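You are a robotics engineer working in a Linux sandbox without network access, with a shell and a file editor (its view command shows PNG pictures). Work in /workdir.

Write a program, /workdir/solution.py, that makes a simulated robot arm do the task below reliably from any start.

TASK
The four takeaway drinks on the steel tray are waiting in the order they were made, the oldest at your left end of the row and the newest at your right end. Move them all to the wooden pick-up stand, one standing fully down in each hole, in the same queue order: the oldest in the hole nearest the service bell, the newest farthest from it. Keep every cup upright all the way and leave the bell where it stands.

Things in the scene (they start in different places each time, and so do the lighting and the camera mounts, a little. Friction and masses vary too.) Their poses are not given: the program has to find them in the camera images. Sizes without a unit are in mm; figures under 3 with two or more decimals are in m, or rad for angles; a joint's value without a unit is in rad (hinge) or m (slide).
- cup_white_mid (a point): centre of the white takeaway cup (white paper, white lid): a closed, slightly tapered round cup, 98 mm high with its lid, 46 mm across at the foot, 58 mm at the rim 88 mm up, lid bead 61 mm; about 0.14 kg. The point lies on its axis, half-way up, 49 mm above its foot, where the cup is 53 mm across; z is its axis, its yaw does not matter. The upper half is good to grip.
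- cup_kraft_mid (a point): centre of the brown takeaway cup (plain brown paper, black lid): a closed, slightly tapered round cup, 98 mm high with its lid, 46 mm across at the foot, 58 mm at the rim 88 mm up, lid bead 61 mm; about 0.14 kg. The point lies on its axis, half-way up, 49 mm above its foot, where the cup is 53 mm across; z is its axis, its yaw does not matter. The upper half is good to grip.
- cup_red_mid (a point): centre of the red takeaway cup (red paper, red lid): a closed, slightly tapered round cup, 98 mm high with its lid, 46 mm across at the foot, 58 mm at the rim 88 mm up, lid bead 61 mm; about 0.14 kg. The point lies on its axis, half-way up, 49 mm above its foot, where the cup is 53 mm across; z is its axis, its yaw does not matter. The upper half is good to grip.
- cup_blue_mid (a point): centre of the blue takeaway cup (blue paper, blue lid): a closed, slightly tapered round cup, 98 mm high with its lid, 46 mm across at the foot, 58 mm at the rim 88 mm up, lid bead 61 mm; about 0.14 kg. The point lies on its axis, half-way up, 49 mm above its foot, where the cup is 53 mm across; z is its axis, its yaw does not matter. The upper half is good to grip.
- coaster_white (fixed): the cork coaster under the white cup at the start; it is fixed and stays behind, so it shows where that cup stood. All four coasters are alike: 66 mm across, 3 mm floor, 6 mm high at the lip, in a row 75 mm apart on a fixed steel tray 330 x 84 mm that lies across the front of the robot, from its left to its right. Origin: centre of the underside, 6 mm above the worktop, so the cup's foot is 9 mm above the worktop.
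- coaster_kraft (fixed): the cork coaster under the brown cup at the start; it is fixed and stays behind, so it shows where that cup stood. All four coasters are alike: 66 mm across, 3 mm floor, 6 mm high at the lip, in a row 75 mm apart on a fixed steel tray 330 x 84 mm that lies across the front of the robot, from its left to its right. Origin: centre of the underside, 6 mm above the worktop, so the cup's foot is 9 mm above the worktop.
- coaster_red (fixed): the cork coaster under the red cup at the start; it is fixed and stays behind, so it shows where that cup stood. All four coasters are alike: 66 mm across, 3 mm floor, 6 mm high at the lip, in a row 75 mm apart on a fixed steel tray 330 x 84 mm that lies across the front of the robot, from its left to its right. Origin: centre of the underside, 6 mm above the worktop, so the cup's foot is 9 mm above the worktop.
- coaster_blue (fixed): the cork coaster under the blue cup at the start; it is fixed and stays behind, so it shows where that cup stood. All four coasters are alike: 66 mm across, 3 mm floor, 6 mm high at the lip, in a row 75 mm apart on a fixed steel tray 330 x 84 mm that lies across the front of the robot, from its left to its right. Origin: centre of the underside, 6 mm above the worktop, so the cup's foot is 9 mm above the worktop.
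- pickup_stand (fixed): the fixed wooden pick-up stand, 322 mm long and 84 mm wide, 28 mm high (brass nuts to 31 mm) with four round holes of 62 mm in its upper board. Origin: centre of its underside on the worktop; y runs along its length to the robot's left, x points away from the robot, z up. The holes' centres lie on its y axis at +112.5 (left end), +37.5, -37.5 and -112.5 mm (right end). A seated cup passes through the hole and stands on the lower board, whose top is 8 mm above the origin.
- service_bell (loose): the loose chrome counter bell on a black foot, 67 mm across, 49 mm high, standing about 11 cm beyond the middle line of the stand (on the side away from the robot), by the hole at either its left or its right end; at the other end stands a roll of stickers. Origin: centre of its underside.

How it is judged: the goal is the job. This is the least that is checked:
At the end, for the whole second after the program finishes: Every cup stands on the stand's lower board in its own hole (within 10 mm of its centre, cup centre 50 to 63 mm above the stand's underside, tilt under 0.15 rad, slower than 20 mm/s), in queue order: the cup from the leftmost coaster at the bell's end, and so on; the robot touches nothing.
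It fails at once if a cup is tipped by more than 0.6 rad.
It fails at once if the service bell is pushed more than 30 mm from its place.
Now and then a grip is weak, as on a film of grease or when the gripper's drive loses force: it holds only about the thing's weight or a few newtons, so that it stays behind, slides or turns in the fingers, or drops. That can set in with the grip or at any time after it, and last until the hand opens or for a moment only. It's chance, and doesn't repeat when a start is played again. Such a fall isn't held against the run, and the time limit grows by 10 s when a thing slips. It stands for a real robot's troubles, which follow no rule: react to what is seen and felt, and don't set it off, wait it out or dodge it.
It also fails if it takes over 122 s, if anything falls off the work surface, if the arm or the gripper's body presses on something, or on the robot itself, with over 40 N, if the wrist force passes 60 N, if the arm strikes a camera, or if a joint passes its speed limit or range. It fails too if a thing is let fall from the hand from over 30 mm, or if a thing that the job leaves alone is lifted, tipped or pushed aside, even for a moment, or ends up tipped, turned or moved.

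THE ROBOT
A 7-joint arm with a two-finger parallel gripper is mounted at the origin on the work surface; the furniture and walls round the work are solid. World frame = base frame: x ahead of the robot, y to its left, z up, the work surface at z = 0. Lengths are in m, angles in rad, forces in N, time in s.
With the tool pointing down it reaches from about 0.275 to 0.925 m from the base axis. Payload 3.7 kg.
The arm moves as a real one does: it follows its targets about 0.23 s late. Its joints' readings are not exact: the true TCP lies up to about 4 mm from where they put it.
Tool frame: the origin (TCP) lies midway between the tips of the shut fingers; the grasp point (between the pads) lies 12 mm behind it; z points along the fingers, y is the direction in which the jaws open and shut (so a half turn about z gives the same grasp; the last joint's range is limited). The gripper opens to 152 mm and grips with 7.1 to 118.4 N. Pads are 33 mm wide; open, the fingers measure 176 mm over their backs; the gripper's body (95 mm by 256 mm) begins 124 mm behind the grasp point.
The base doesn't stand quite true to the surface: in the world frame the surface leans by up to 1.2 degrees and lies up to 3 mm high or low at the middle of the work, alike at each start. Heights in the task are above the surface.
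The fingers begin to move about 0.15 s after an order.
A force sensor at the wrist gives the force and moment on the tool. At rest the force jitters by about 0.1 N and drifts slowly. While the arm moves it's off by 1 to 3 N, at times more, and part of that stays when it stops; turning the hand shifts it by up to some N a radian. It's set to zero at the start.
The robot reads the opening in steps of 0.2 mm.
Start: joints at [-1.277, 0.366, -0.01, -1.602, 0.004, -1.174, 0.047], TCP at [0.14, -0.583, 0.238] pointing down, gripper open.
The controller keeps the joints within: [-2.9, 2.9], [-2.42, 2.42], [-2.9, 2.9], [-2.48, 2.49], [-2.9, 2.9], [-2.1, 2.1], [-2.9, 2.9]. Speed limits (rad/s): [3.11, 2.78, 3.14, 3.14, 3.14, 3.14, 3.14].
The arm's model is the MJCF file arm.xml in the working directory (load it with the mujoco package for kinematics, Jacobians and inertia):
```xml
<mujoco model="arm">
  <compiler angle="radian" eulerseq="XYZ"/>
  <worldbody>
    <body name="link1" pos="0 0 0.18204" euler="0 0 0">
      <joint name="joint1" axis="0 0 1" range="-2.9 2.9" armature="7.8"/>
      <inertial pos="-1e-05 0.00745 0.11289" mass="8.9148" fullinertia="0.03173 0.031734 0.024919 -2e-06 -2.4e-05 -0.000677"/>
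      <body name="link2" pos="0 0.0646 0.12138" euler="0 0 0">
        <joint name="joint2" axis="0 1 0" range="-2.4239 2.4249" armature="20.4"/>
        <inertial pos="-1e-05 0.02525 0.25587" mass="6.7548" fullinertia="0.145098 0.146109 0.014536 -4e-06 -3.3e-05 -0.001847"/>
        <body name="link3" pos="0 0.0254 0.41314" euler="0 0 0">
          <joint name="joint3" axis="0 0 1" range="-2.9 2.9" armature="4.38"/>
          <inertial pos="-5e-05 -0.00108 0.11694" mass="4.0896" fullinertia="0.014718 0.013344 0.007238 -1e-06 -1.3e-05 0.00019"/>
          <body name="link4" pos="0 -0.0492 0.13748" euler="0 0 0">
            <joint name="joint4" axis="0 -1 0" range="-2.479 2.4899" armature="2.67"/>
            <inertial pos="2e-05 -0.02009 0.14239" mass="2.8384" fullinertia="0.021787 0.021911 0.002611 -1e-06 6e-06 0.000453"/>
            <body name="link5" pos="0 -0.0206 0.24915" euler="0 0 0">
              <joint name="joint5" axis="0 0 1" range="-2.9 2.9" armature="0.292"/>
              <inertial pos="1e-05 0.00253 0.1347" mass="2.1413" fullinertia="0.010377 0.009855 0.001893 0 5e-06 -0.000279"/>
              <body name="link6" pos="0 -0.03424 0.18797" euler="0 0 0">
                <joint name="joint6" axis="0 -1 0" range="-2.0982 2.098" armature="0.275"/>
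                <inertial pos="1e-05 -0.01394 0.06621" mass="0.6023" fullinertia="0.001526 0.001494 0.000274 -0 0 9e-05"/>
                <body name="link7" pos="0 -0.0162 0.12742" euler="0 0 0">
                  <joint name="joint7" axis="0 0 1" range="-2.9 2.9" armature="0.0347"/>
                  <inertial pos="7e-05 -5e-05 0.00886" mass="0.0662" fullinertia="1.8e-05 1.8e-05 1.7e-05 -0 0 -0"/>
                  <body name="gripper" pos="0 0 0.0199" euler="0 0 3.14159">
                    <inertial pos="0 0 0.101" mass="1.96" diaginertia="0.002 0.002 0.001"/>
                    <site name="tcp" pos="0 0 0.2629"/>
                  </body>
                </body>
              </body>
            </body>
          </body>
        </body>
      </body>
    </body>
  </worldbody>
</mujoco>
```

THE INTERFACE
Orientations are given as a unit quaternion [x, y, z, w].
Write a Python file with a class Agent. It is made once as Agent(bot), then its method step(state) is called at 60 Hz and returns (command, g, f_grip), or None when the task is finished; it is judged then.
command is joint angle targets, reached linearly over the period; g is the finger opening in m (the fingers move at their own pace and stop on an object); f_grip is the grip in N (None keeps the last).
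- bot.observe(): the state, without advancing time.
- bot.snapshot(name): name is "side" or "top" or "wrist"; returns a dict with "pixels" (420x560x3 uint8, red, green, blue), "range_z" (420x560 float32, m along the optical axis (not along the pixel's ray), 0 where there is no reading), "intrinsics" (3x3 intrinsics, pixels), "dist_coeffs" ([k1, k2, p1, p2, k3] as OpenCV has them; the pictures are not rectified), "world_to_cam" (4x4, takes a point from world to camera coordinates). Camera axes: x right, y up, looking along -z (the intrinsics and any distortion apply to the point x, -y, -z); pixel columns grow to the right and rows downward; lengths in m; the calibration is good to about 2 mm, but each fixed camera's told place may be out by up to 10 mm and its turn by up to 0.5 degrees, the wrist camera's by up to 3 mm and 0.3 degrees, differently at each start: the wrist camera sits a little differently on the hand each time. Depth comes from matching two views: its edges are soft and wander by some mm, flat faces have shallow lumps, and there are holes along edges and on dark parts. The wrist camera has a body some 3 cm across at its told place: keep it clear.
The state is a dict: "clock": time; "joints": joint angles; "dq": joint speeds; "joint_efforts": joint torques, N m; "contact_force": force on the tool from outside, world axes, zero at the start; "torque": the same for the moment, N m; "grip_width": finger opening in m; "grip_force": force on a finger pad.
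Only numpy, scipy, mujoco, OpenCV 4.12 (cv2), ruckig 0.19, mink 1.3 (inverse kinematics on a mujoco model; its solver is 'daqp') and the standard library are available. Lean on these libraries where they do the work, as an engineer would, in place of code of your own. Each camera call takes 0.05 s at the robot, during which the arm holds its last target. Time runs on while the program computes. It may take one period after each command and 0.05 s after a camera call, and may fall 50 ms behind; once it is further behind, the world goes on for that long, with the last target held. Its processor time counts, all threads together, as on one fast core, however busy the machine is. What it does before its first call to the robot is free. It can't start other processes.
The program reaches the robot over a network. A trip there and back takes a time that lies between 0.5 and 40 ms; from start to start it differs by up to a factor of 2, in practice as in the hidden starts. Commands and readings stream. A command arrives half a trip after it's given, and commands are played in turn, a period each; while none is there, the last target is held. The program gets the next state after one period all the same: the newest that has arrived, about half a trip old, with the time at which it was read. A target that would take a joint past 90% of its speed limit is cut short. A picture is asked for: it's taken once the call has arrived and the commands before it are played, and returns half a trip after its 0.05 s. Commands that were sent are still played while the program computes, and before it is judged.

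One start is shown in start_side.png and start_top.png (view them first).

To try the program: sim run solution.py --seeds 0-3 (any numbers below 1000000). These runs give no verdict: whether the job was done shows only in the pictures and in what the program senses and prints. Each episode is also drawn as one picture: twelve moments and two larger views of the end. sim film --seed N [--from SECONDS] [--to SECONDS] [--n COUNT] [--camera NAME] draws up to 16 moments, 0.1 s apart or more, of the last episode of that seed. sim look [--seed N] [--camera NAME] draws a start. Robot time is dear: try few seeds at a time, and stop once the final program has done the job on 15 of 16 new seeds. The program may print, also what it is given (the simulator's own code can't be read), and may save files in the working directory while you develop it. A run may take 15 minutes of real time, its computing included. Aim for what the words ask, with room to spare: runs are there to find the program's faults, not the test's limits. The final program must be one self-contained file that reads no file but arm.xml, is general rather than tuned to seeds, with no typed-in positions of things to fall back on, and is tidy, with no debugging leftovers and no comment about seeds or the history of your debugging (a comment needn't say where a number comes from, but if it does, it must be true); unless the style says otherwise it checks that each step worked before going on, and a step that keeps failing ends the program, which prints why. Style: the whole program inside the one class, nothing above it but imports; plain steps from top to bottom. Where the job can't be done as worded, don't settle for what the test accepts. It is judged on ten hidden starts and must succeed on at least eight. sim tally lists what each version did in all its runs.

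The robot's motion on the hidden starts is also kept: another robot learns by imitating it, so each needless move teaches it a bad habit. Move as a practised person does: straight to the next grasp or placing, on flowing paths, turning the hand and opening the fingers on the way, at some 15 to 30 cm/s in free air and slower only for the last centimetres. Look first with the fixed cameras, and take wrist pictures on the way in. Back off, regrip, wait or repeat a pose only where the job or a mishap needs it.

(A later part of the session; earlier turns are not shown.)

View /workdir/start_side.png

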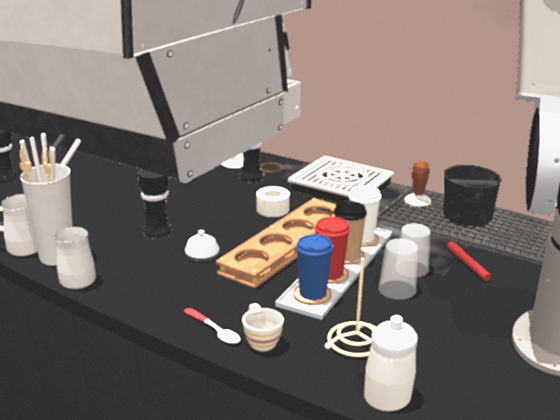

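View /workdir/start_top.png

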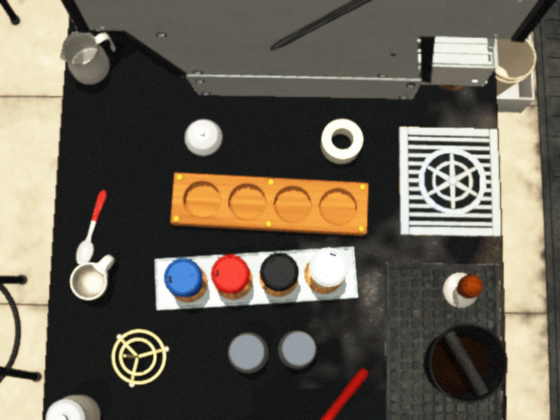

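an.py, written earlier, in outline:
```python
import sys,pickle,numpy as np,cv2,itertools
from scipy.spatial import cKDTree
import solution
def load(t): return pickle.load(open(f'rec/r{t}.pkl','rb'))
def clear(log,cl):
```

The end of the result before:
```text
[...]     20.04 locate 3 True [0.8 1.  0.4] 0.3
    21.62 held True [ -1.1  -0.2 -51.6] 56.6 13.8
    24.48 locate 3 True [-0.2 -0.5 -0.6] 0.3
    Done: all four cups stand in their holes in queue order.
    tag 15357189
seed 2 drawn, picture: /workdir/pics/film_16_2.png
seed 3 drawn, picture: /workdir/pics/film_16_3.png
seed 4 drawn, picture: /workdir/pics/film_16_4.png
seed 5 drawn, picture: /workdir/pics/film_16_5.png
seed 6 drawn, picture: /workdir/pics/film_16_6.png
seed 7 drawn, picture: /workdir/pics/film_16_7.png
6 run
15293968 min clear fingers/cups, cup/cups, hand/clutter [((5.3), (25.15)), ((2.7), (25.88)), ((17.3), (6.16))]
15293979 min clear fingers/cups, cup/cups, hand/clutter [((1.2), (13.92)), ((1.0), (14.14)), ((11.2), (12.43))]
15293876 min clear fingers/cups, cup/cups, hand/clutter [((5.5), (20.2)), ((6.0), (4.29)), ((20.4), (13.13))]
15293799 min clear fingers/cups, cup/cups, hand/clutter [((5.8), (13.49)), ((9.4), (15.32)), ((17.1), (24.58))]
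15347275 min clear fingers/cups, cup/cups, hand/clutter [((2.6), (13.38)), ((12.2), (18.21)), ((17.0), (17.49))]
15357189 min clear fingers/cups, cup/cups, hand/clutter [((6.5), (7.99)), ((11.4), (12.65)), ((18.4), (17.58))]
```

```bash
cd /workdir; cat > tr.py <<'E'
import sys;from an import *
np.set_printoptions(precision=1,suppress=True,linewidth=200)
log,pics,_=load(sys.argv[1]);a,b=map(float,sys.argv[2:4]);k=int(sys.argv[4]) if len(sys.argv)>4 else 3
for l in [l for l in log if a<l['clock']<b][::k]: print('%.2f'%l['clock'],l['pose'][:3]*1000,(l['pose']-l['tgt'])[:3]*1000,'F',l['contact_force'],'w %.1f gf %.1f'%(l['grip_width']*1000,l['grip_force']))
ims=[cv2.putText(p['pixels'][...,::-1].copy(),'%.2f'%t,(5,410),0,.8,0) for t,n,p in pics if a<t<b]
while len(ims)%3 or not ims: ims.append(np.zeros((420,560,3),np.uint8))
cv2.imwrite('b.png',np.vstack([np.hstack(ims[i:i+3]) for i in range(0,len(ims),3)]))
E
python tr.py 15293968 21.9 23.2; python tr.py 15347275 9.6 10.8;  python tr.py 15293979 9.6 17 4
```

View /workdir/b.png

View /workdir/pics/film_16_3.png

```text
21.92 [439.4  57.  100.7] [ 2.1  1.4 35.4] F [ 0.2 -0.4  1.1] w 86.0 gf 0.0
21.97 [439.1  58.   93. ] [ 1.9  2.5 30.4] F [-1.  -0.2  0.5] w 86.0 gf 0.0
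22.02 [438.9  58.7  85.8] [ 1.7  3.1 24.4] F [ 0.5 -0.6  0.2] w 86.0 gf 0.0
22.07 [438.5  59.   79.4] [ 1.3  3.4 18.2] F [ 0.5 -0.3  0.3] w 86.0 gf 0.0
22.12 [438.1  59.1  74.1] [ 0.9  3.5 13. ] F [-0.6  0.2  0. ] w 86.0 gf 0.0
22.17 [437.9  59.1  70.2] [0.6 3.6 9.1] F [-1.   0.2  0.1] w 86.0 gf 0.0
22.22 [437.7  59.   67.4] [0.5 3.4 6.3] F [ 0.1  0.4 -0.3] w 86.0 gf 0.0
22.27 [437.7  58.6  65.6] [0.5 3.  4.5] F [-0.6  0.  -0.1] w 86.0 gf 0.0
22.32 [437.7  58.1  64.4] [0.5 2.5 3.3] F [-0.6  0.3 -0.2] w 86.0 gf 0.0
22.37 [437.7  57.5  63.7] [0.5 1.9 2.6] F [-0.1  0.1 -0. ] w 85.1 gf 0.0
22.42 [437.8  57.   63.1] [0.6 1.4 2. ] F [-0.4 -0.1  0. ] w 78.4 gf 0.0
22.47 [437.7  56.5  62.7] [0.5 0.9 1.6] F [-0.6 -0.2 -0.3] w 68.7 gf 0.0
22.52 [437.7  56.1  62.4] [0.5 0.6 1.3] F [-1.2  0.7  0.3] w 57.9 gf 0.1
22.57 [437.6  56.1  62.2] [0.4 0.5 1. ] F [-2.5  1.   6.5] w 55.6 gf 13.0
22.62 [437.5  56.   62.1] [0.3 0.5 0.2] F [-3.5  1.4 11.3] w 55.6 gf 12.9
22.67 [437.5  56.   62.1] [ 0.3  0.4 -1.8] F [-4.2  2.2 12.4] w 55.6 gf 13.0
22.72 [437.5  55.7  61.9] [ 0.3  0.1 -5.8] F [-1.4 -2.2 -2.2] w 55.0 gf 15.2
22.77 [437.6  55.6  61.9] [  0.3   0.  -11.6] F [-0.9  0.3 -1. ] w 54.7 gf 15.0
22.82 [437.6  55.6  61.9] [  0.3   0.  -19.4] F [-0.3  1.1 -0.6] w 54.5 gf 15.0
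22.87 [436.6  54.9  61.8] [ -0.6  -0.7 -29.2] F [-0.9  1.1 -2.1] w 54.5 gf 15.0
22.92 [434.9  54.   63.3] [ -2.3  -1.6 -39. ] F [-0.6 -0.3 -3. ] w 54.5 gf 15.0
22.97 [432.9  54.   67.2] [ -4.3  -1.6 -47.3] F [-1.3  0.2 -3.6] w 54.5 gf 15.0
23.02 [431.1  54.   73.2] [ -6.1  -1.6 -53.9] F [-2.   0.6 -2. ] w 54.5 gf 15.0
23.12 [431.3  53.4  90.8] [ -5.9  -2.2 -48.7] F [-1.4 -0.7 -1.4] w 54.5 gf 15.0
23.17 [432.4  53.2 101. ] [ -4.8  -2.4 -50.5] F [-0.2  0.1 -0.1] w 54.5 gf 15.0
9.62 [433.3 -15.7  96.2] [-0.3 -0.1 29.7] F [-1.2 -1.7  0.3] w 86.0 gf 0.0
9.67 [433.3 -15.6  88.8] [-0.3  0.1 24.4] F [-0.7 -1.3 -0.9] w 86.0 gf 0.0
9.72 [433.2 -15.5  82. ] [-0.4  0.2 18.4] F [-1.3 -1.7 -1.8] w 86.0 gf 0.0
9.77 [433.  -15.4  76.2] [-0.6  0.3 12.7] F [-1.4 -1.9 -1.1] w 86.0 gf 0.0
9.82 [432.9 -15.3  71.7] [-0.7  0.3  8.3] F [-1.5 -1.3 -1. ] w 86.0 gf 0.0
9.87 [432.8 -15.3  68.6] [-0.8  0.4  5.1] F [-1.6 -0.9 -1.5] w 86.0 gf 0.0
9.92 [432.9 -15.4  66.6] [-0.6  0.3  3.2] F [-1.8 -0.8 -0.7] w 86.0 gf 0.0
9.97 [433.2 -15.4  65.5] [-0.4  0.2  2.1] F [-1.5 -1.  -0.8] w 86.0 gf 0.0
10.02 [433.5 -15.5  65. ] [-0.1  0.1  1.5] F [-1.1 -0.8 -0.6] w 83.5 gf 0.0
10.07 [433.7 -15.6  64.7] [0.1 0.1 1.2] F [-1.4 -0.7 -0. ] w 75.4 gf 0.0
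10.12 [433.8 -15.7  64.5] [0.3 0.  1. ] F [-1.4 -0.8  0. ] w 65.0 gf 0.0
10.17 [433.9 -15.6  64.4] [0.3 0.1 0.9] F [-0.5 -1.1  0.1] w 57.4 gf 15.2
10.22 [433.9 -15.5  64.4] [0.3 0.2 0.4] F [-1.1 -1.3  1.6] w 56.9 gf 15.0
10.27 [433.9 -15.4  64.3] [ 0.3  0.2 -1.1] F [-1.5 -1.3  2.8] w 56.9 gf 15.0
10.32 [433.8 -15.4  64.3] [ 0.2  0.3 -4.3] F [-1.8 -1.5  3.7] w 56.9 gf 15.0
10.37 [434.  -15.6  64.2] [ 0.4  0.1 -9.6] F [ 0.1 -2.1 -1.8] w 56.1 gf 6.7
10.42 [434.  -15.6  64.2] [  0.4   0.1 -16.6] F [-0.1 -1.3 -0. ] w 54.7 gf 2.8
10.47 [434.  -15.6  64.2] [  0.4   0.1 -25.3] F [-0.3 -1.4 -0.5] w 54.1 gf 3.2
10.52 [433.7 -15.1  65.2] [  0.1   0.6 -33.8] F [ 0.5 -2.  -2.8] w 54.2 gf 3.1
10.57 [431.7 -13.9  68.7] [ -1.8   1.8 -40.1] F [-0.6 -2.4 -2.6] w 54.7 gf 3.1
10.62 [429.2 -13.   74.2] [ -4.4   2.7 -44.1] F [-2.8 -1.8 -3.6] w 54.5 gf 14.9
10.72 [429.4 -13.5  91.1] [ -4.3   2.2 -35.7] F [-0.6 -2.4 -3.2] w 54.5 gf 14.9
10.77 [431.2 -14.6 100.5] [ -2.9   1.1 -33.3] F [-1.7 -2.3 -1.5] w 54.5 gf 14.9
9.61 [423.  -97.3 104.9] [-0.1  0.3 35.1] F [-0.9 -0.9 -0.1] w 86.0 gf 0.0
9.68 [423.  -97.1  94.6] [-0.1  0.5 29.6] F [-1.  -1.3 -0.1] w 86.0 gf 0.0
9.74 [422.8 -96.9  85. ] [-0.3  0.7 21.9] F [-0.1 -1.  -0.4] w 86.0 gf 0.0
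9.81 [422.5 -96.7  76.8] [-0.6  0.9 14. ] F [-0.6 -0.2 -1.5] w 86.0 gf 0.0
9.88 [422.4 -96.6  70.9] [-0.7  1.   8. ] F [-0.6 -0.8 -1.4] w 86.0 gf 0.0
9.94 [422.5 -96.8  67.2] [-0.6  0.8  4.4] F [-0.8 -0.7 -0.6] w 86.0 gf 0.0
10.01 [422.7 -97.   65.3] [-0.4  0.6  2.5] F [-0.7 -0.5 -0.9] w 86.0 gf 0.0
10.07 [423.  -97.3  64.5] [-0.1  0.3  1.6] F [-0.4  0.2 -1.1] w 83.5 gf 0.0
10.14 [423.2 -97.5  64.1] [0.1 0.1 1.3] F [-0.9 -0.2 -0.6] w 72.0 gf 0.0
10.21 [423.3 -97.6  63.9] [ 0.3 -0.   1. ] F [-0.7 -0.3  0.3] w 58.2 gf 18.1
10.28 [423.4 -97.5  63.8] [0.3 0.1 0.5] F [-1.5 -1.1  4.5] w 57.4 gf 14.9
10.34 [423.4 -97.4  63.7] [ 0.3  0.2 -1.9] F [-2.1 -1.3  6.7] w 57.4 gf 14.9
10.41 [423.4 -97.5  63.6] [ 0.3  0.1 -7.5] F [ 0.  -0.7 -2. ] w 57.2 gf 14.9
10.47 [423.4 -97.5  63.6] [  0.3   0.1 -16.5] F [-1.3 -0.9 -1.5] w 56.9 gf 15.0
10.54 [423.4 -97.6  63.8] [  0.3   0.1 -28.1] F [-0.2  0.3 -2.7] w 56.9 gf 15.0
10.61 [421.6 -96.8  66.6] [ -1.5   0.8 -38.3] F [ 0.  -1.6 -4.1] w 56.9 gf 15.0
10.68 [418.7 -94.8  73.6] [ -4.4   2.8 -44. ] F [-3.   0.5 -4.8] w 57.1 gf 15.0
10.80 [418.9 -95.6  93.8] [ -4.3   2.  -34.9] F [-1.4 -0.1 -1.3] w 57.2 gf 15.0
10.87 [419.7 -96.6 104. ] [ -4.6   0.5 -32.7] F [-0.5 -0.8 -1.5] w 57.2 gf 15.0
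10.93 [419.9 -97.3 112.8] [ -8.   -1.7 -28.2] F [-1.  -0.4 -1.3] w 57.2 gf 15.0
11.00 [420.9 -98.1 121.4] [-13.7  -5.2 -21.2] F [-0.5 -1.2 -1.7] w 57.2 gf 15.0
11.07 [423.4 -98.  129.1] [-21.2  -9.3 -13.8] F [-1.3 -0.4 -1.5] w 57.4 gf 15.0
11.13 [427.7 -96.9 134.9] [-29.9 -13.5  -8.1] F [-1.5 -0.9 -1.3] w 57.4 gf 15.0
11.20 [434.1 -94.5 138.6] [-38.4 -17.2  -4.5] F [-1.6 -0.1 -1.2] w 57.4 gf 15.0
11.27 [443.  -91.1 141.8] [-45.  -20.2  -1.4] F [-2.2 -1.  -3. ] w 57.4 gf 15.0
11.33 [453.4 -86.4 144.8] [-49.9 -21.8   1.5] F [-2.  -0.9 -0.9] w 57.7 gf 15.0
11.45 [473.4 -76.4 146.6] [-45.6 -17.8   3. ] F [-1.6 -0.5 -1.6] w 57.6 gf 22.4
11.52 [484.6 -71.4 146.7] [-50.6 -17.7   1.9] F [-1.1 -0.1 -1.9] w 57.6 gf 22.4
11.58 [496.4 -66.6 146.9] [-55.1 -17.3   0.6] F [-1.9 -0.1 -1.2] w 57.6 gf 22.4
11.65 [509.7 -61.8 147.6] [-56.1 -16.9   0.8] F [-0.3 -1.4 -2.5] w 57.6 gf 22.4
11.72 [524.4 -57.1 148.7] [-52.4 -16.5   3.9] F [-1.3  0.4 -2. ] w 57.6 gf 22.4
11.78 [539.4 -52.5 149.6] [-45.1 -15.   10.3] F [-1.3 -0.5 -2.1] w 57.6 gf 22.4
11.85 [553.1 -48.  149.5] [-35.7 -12.2  18.7] F [ 1.   0.3 -1.9] w 57.6 gf 22.4
11.92 [565.1 -43.9 147.5] [-25.3  -8.8  26.8] F [1.4 0.2 0.4] w 57.6 gf 22.4
11.98 [575.  -40.4 142.7] [-15.7  -5.4  32.1] F [ 1.1  0.9 -1.2] w 57.6 gf 22.4
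12.05 [581.5 -37.8 135. ] [-9.2 -2.8 33.2] F [ 0.6 -0.5 -1.2] w 57.6 gf 22.4
12.12 [585.2 -36.2 125.6] [-5.5 -1.2 29.8] F [-0.2  0.5 -0.9] w 57.6 gf 22.4
12.18 [588.1 -35.7 116.4] [-2.6 -0.8 23.4] F [-1.2 -0.6 -1.8] w 57.6 gf 22.4
12.25 [590.7 -36.1 108.5] [ 0.  -1.1 17.4] F [-0.6 -0.3 -1.5] w 57.6 gf 22.4
12.32 [592.7 -36.6 102.6] [ 2.  -1.6 14.3] F [-0.9 -0.4 -2.7] w 57.6 gf 22.4
12.38 [594.1 -36.9  98.5] [ 3.4 -1.9 13.6] F [ 0.1 -0.4 -1.5] w 57.6 gf 22.4
12.45 [593.9 -36.6  95. ] [ 3.2 -1.7 13.4] F [-0.1 -0.5 -2.1] w 57.6 gf 22.4
12.52 [593.1 -36.1  91.6] [ 2.4 -1.1 13.3] F [-0.8 -0.7 -1.4] w 57.6 gf 22.4
12.58 [592.5 -35.6  88.1] [ 1.8 -0.7 13.2] F [-0.5 -0.2 -2.1] w 57.6 gf 22.4
12.65 [592.  -35.3  84.5] [ 1.4 -0.3 12.9] F [-0.7 -0.9 -1.4] w 57.6 gf 22.4
12.72 [591.7 -35.   80.9] [ 1.  -0.  12.4] F [-0.7  0.3 -1.4] w 57.6 gf 22.4
12.78 [591.4 -34.7  77.3] [ 0.7  0.3 10.6] F [-1.  -0.2 -1.5] w 57.6 gf 22.4
12.85 [591.2 -34.4  73.8] [0.5 0.5 7.4] F [-0.7 -0.6 -2.2] w 57.6 gf 22.4
12.92 [591.  -34.1  70.9] [0.3 0.9 4.5] F [ 0.2 -0.4  0.8] w 57.4 gf 22.4
13.03 [590.6 -33.7  68. ] [-0.   1.2  1.6] F [-1.4 -0.3  1.3] w 56.6 gf 22.5
13.10 [590.6 -33.8  67.2] [0.2 1.2 1.5] F [-3.1 -0.1 -1.5] w 54.7 gf 23.0
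13.17 [590.7 -34.1  66.8] [0.8 1.  2. ] F [-0.9 -0.5 -1.5] w 53.3 gf 30.0
13.28 [590.8 -33.9  66.3] [1.2 1.2 2.2] F [-0.7 -1.4 -1.3] w 53.3 gf 30.1
13.35 [590.6 -33.8  65.7] [1.9 0.8 3.5] F [-0.6 -1.1 -1.3] w 53.3 gf 30.1
13.42 [590.3 -33.6  65.1] [3.1 0.3 5.7] F [-0.6 -1.  -1.5] w 53.3 gf 30.1
13.48 [589.9 -33.3  64.1] [ 3.9 -0.1  7.2] F [ 0.1 -0.9 -1.4] w 53.3 gf 30.0
13.55 [589.4 -32.8  62.8] [3.9 0.2 6.8] F [-0.2 -2.8 14.1] w 53.3 gf 29.5
13.68 [590.2 -30.8  62. ] [4.6 2.1 5.2] F [ 1.1 -2.7 37.2] w 53.1 gf 28.7
13.74 [590.4 -30.2  61.8] [3.9 2.7 0.9] F [ 1.5 -2.4 42. ] w 53.1 gf 28.6
13.81 [590.3 -30.   61.7] [ 3.   2.8 -7. ] F [ 1.1 -2.2 41.5] w 53.1 gf 28.7
13.88 [590.3 -30.1  61.7] [  2.7   2.7 -16.6] F [ 1.2 -2.  41.1] w 53.1 gf 28.7
13.94 [590.3 -30.2  61.8] [  3.3   2.6 -25.8] F [ 3.1 -1.4 27.3] w 53.1 gf 29.1
14.01 [588.2 -31.6  62.9] [  1.9   1.2 -33.1] F [-2.5 -1.  -4. ] w 53.1 gf 29.9
14.07 [585.4 -31.4  67.4] [ -0.3   1.5 -34.9] F [-2.  -0.5 -2.4] w 53.1 gf 29.9
14.14 [582.7 -30.6  75. ] [ -2.7   2.2 -30.5] F [-2.4 -0.5 -1.8] w 53.1 gf 29.9
14.21 [581.5 -30.5  84.1] [ -3.8   2.4 -22.3] F [-2.4 -0.2 -1.6] w 53.1 gf 29.9
14.28 [582.8 -31.4  92.9] [ -2.5   1.5 -13.6] F [-0.8  0.2 -1. ] w 53.1 gf 29.9
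14.34 [584.3 -32.3  99.2] [-1.   0.5 -7.2] F [ 0.  -0.7 -0.9] w 53.1 gf 29.9
14.41 [584.9 -32.8 102.8] [-0.4  0.1 -3.6] F [-0.3 -0.7 -0.9] w 53.1 gf 29.9
14.47 [585.  -33.  104.4] [-0.3 -0.1 -2. ] F [-0.7 -0.4 -1.4] w 53.1 gf 29.9
14.54 [584.9 -33.  105. ] [-0.4 -0.2 -1.5] F [-1.1 -0.2 -1.8] w 53.1 gf 29.9
14.71 [584.8 -33.1 105.5] [-0.5 -0.3 -0.9] F [-1.3 -0.1 -2. ] w 53.1 gf 29.9
14.78 [585.  -33.2 105.7] [-0.3 -0.4  0.5] F [-1.1 -0.2 -2. ] w 53.1 gf 29.9
14.84 [585.  -33.2 105.9] [-0.3 -0.6  4.3] F [-1.2 -0.6 -2. ] w 53.1 gf 29.9
14.91 [585.1 -33.3 105.9] [-0.4 -0.8  9.8] F [-1.  -0.3 -1.8] w 53.1 gf 29.9
14.97 [585.1 -33.3 105.9] [-0.4 -1.  15.7] F [-1.2 -0.3 -1.8] w 53.1 gf 29.9
15.04 [585.2 -33.5 105.7] [-0.3 -1.4 20.4] F [-2.3 -0.1 -0.5] w 53.1 gf 29.9
15.11 [587.5 -34.3 103.6] [ 1.9 -2.4 20.8] F [0.1 0.1 0.3] w 53.1 gf 29.9
15.18 [589.7 -34.8  99.4] [ 4.1 -2.9 18.3] F [ 0.1 -0.  -0.3] w 53.1 gf 29.9
15.24 [590.  -34.6  93.9] [ 4.4 -2.7 15.7] F [-0.9 -0.9 -1.5] w 53.1 gf 29.9
15.31 [588.6 -33.8  88.7] [ 3.  -1.9 13.8] F [-1.4 -0.4 -2.1] w 53.1 gf 29.9
15.38 [587.4 -33.1  84.4] [ 1.8 -1.2 12.8] F [-0.2  0.1 -1.8] w 53.1 gf 29.9
15.44 [586.8 -32.6  80.7] [ 1.2 -0.7 12.5] F [-1.  -1.1 -1.8] w 53.1 gf 29.9
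15.51 [586.5 -32.2  77.2] [ 0.9 -0.3 12.3] F [ 0.  -0.3 -1.8] w 53.1 gf 29.9
15.57 [586.3 -32.   73.8] [ 0.7 -0.  12.2] F [-0.5 -0.8 -2.1] w 53.1 gf 29.9
15.64 [586.1 -31.7  70.3] [ 0.5  0.2 11.9] F [ 0.2 -0.1 -0.9] w 53.1 gf 29.9
15.71 [586.  -31.5  66.9] [ 0.4  0.4 10.2] F [ 0.5 -1.  -1.6] w 53.1 gf 29.9
15.78 [585.9 -31.2  63.5] [0.3 0.7 7.2] F [-0.  -0.4 -1.9] w 53.1 gf 29.9
15.89 [587.1 -29.   61.4] [1.5 2.9 5. ] F [ 0.1 -1.1 39.6] w 53.1 gf 28.7
15.96 [587.4 -28.5  61.1] [1.7 3.2 3.5] F [-0.2 -0.4 42.6] w 53.1 gf 28.7
16.02 [587.3 -28.7  60.4] [1.5 2.6 0.5] F [-2.7 -4.1 -2. ] w 53.9 gf 0.3
16.09 [587.4 -30.   58.7] [ 1.4  1.  -3. ] F [-0.9  0.  -2.6] w 63.8 gf 0.0
16.16 [587.2 -29.9  58.5] [ 1.2  0.9 -4. ] F [-0.6 -0.1 -0. ] w 77.4 gf 0.0
16.23 [587.1 -29.9  58.5] [ 1.2  0.9 -5.8] F [0.4 0.2 0.4] w 84.0 gf 0.0
16.29 [586.4 -30.5  58.1] [  0.4   0.3 -10.8] F [-0.8 -0.4  0.1] w 85.5 gf 0.0
16.36 [585.6 -31.1  57.8] [ -0.4  -0.3 -19.3] F [-0.1 -1.5 -1. ] w 85.9 gf 0.0
16.43 [584.  -30.6  59. ] [ -2.    0.2 -29.7] F [-1.6 -0.7 -2. ] w 86.0 gf 0.0
16.49 [582.2 -30.   63.1] [ -3.7   0.8 -39.4] F [-0.6 -0.6 -2.6] w 86.0 gf 0.0
16.56 [580.5 -29.6  70.5] [ -5.5   1.2 -46.8] F [-1.5 -0.3 -2.7] w 86.0 gf 0.0
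16.62 [580.8 -30.1  81.5] [ -5.2   0.8 -49.8] F [-1.6  0.1 -0.6] w 86.0 gf 0.0
16.69 [582.1 -30.5  94.5] [ -3.9   0.3 -49. ] F [-0.9 -1.9 -0.2] w 86.0 gf 0.0
16.76 [582.8 -30.6 107.9] [ -3.2   0.2 -45.8] F [ 0.2 -0.9 -0.6] w 86.0 gf 0.0
16.82 [583.2 -30.6 121.1] [ -2.8   0.2 -42.1] F [-0.1 -0.3 -1.6] w 86.0 gf 0.0
16.89 [583.4 -30.7 133.4] [ -2.6   0.2 -38.1] F [-1.2  0.6 -1. ] w 86.0 gf 0.0
16.96 [583.5 -30.7 144.6] [ -2.5   0.1 -34.2] F [-0.3  0.6  0.7] w 86.0 gf 0.0
```

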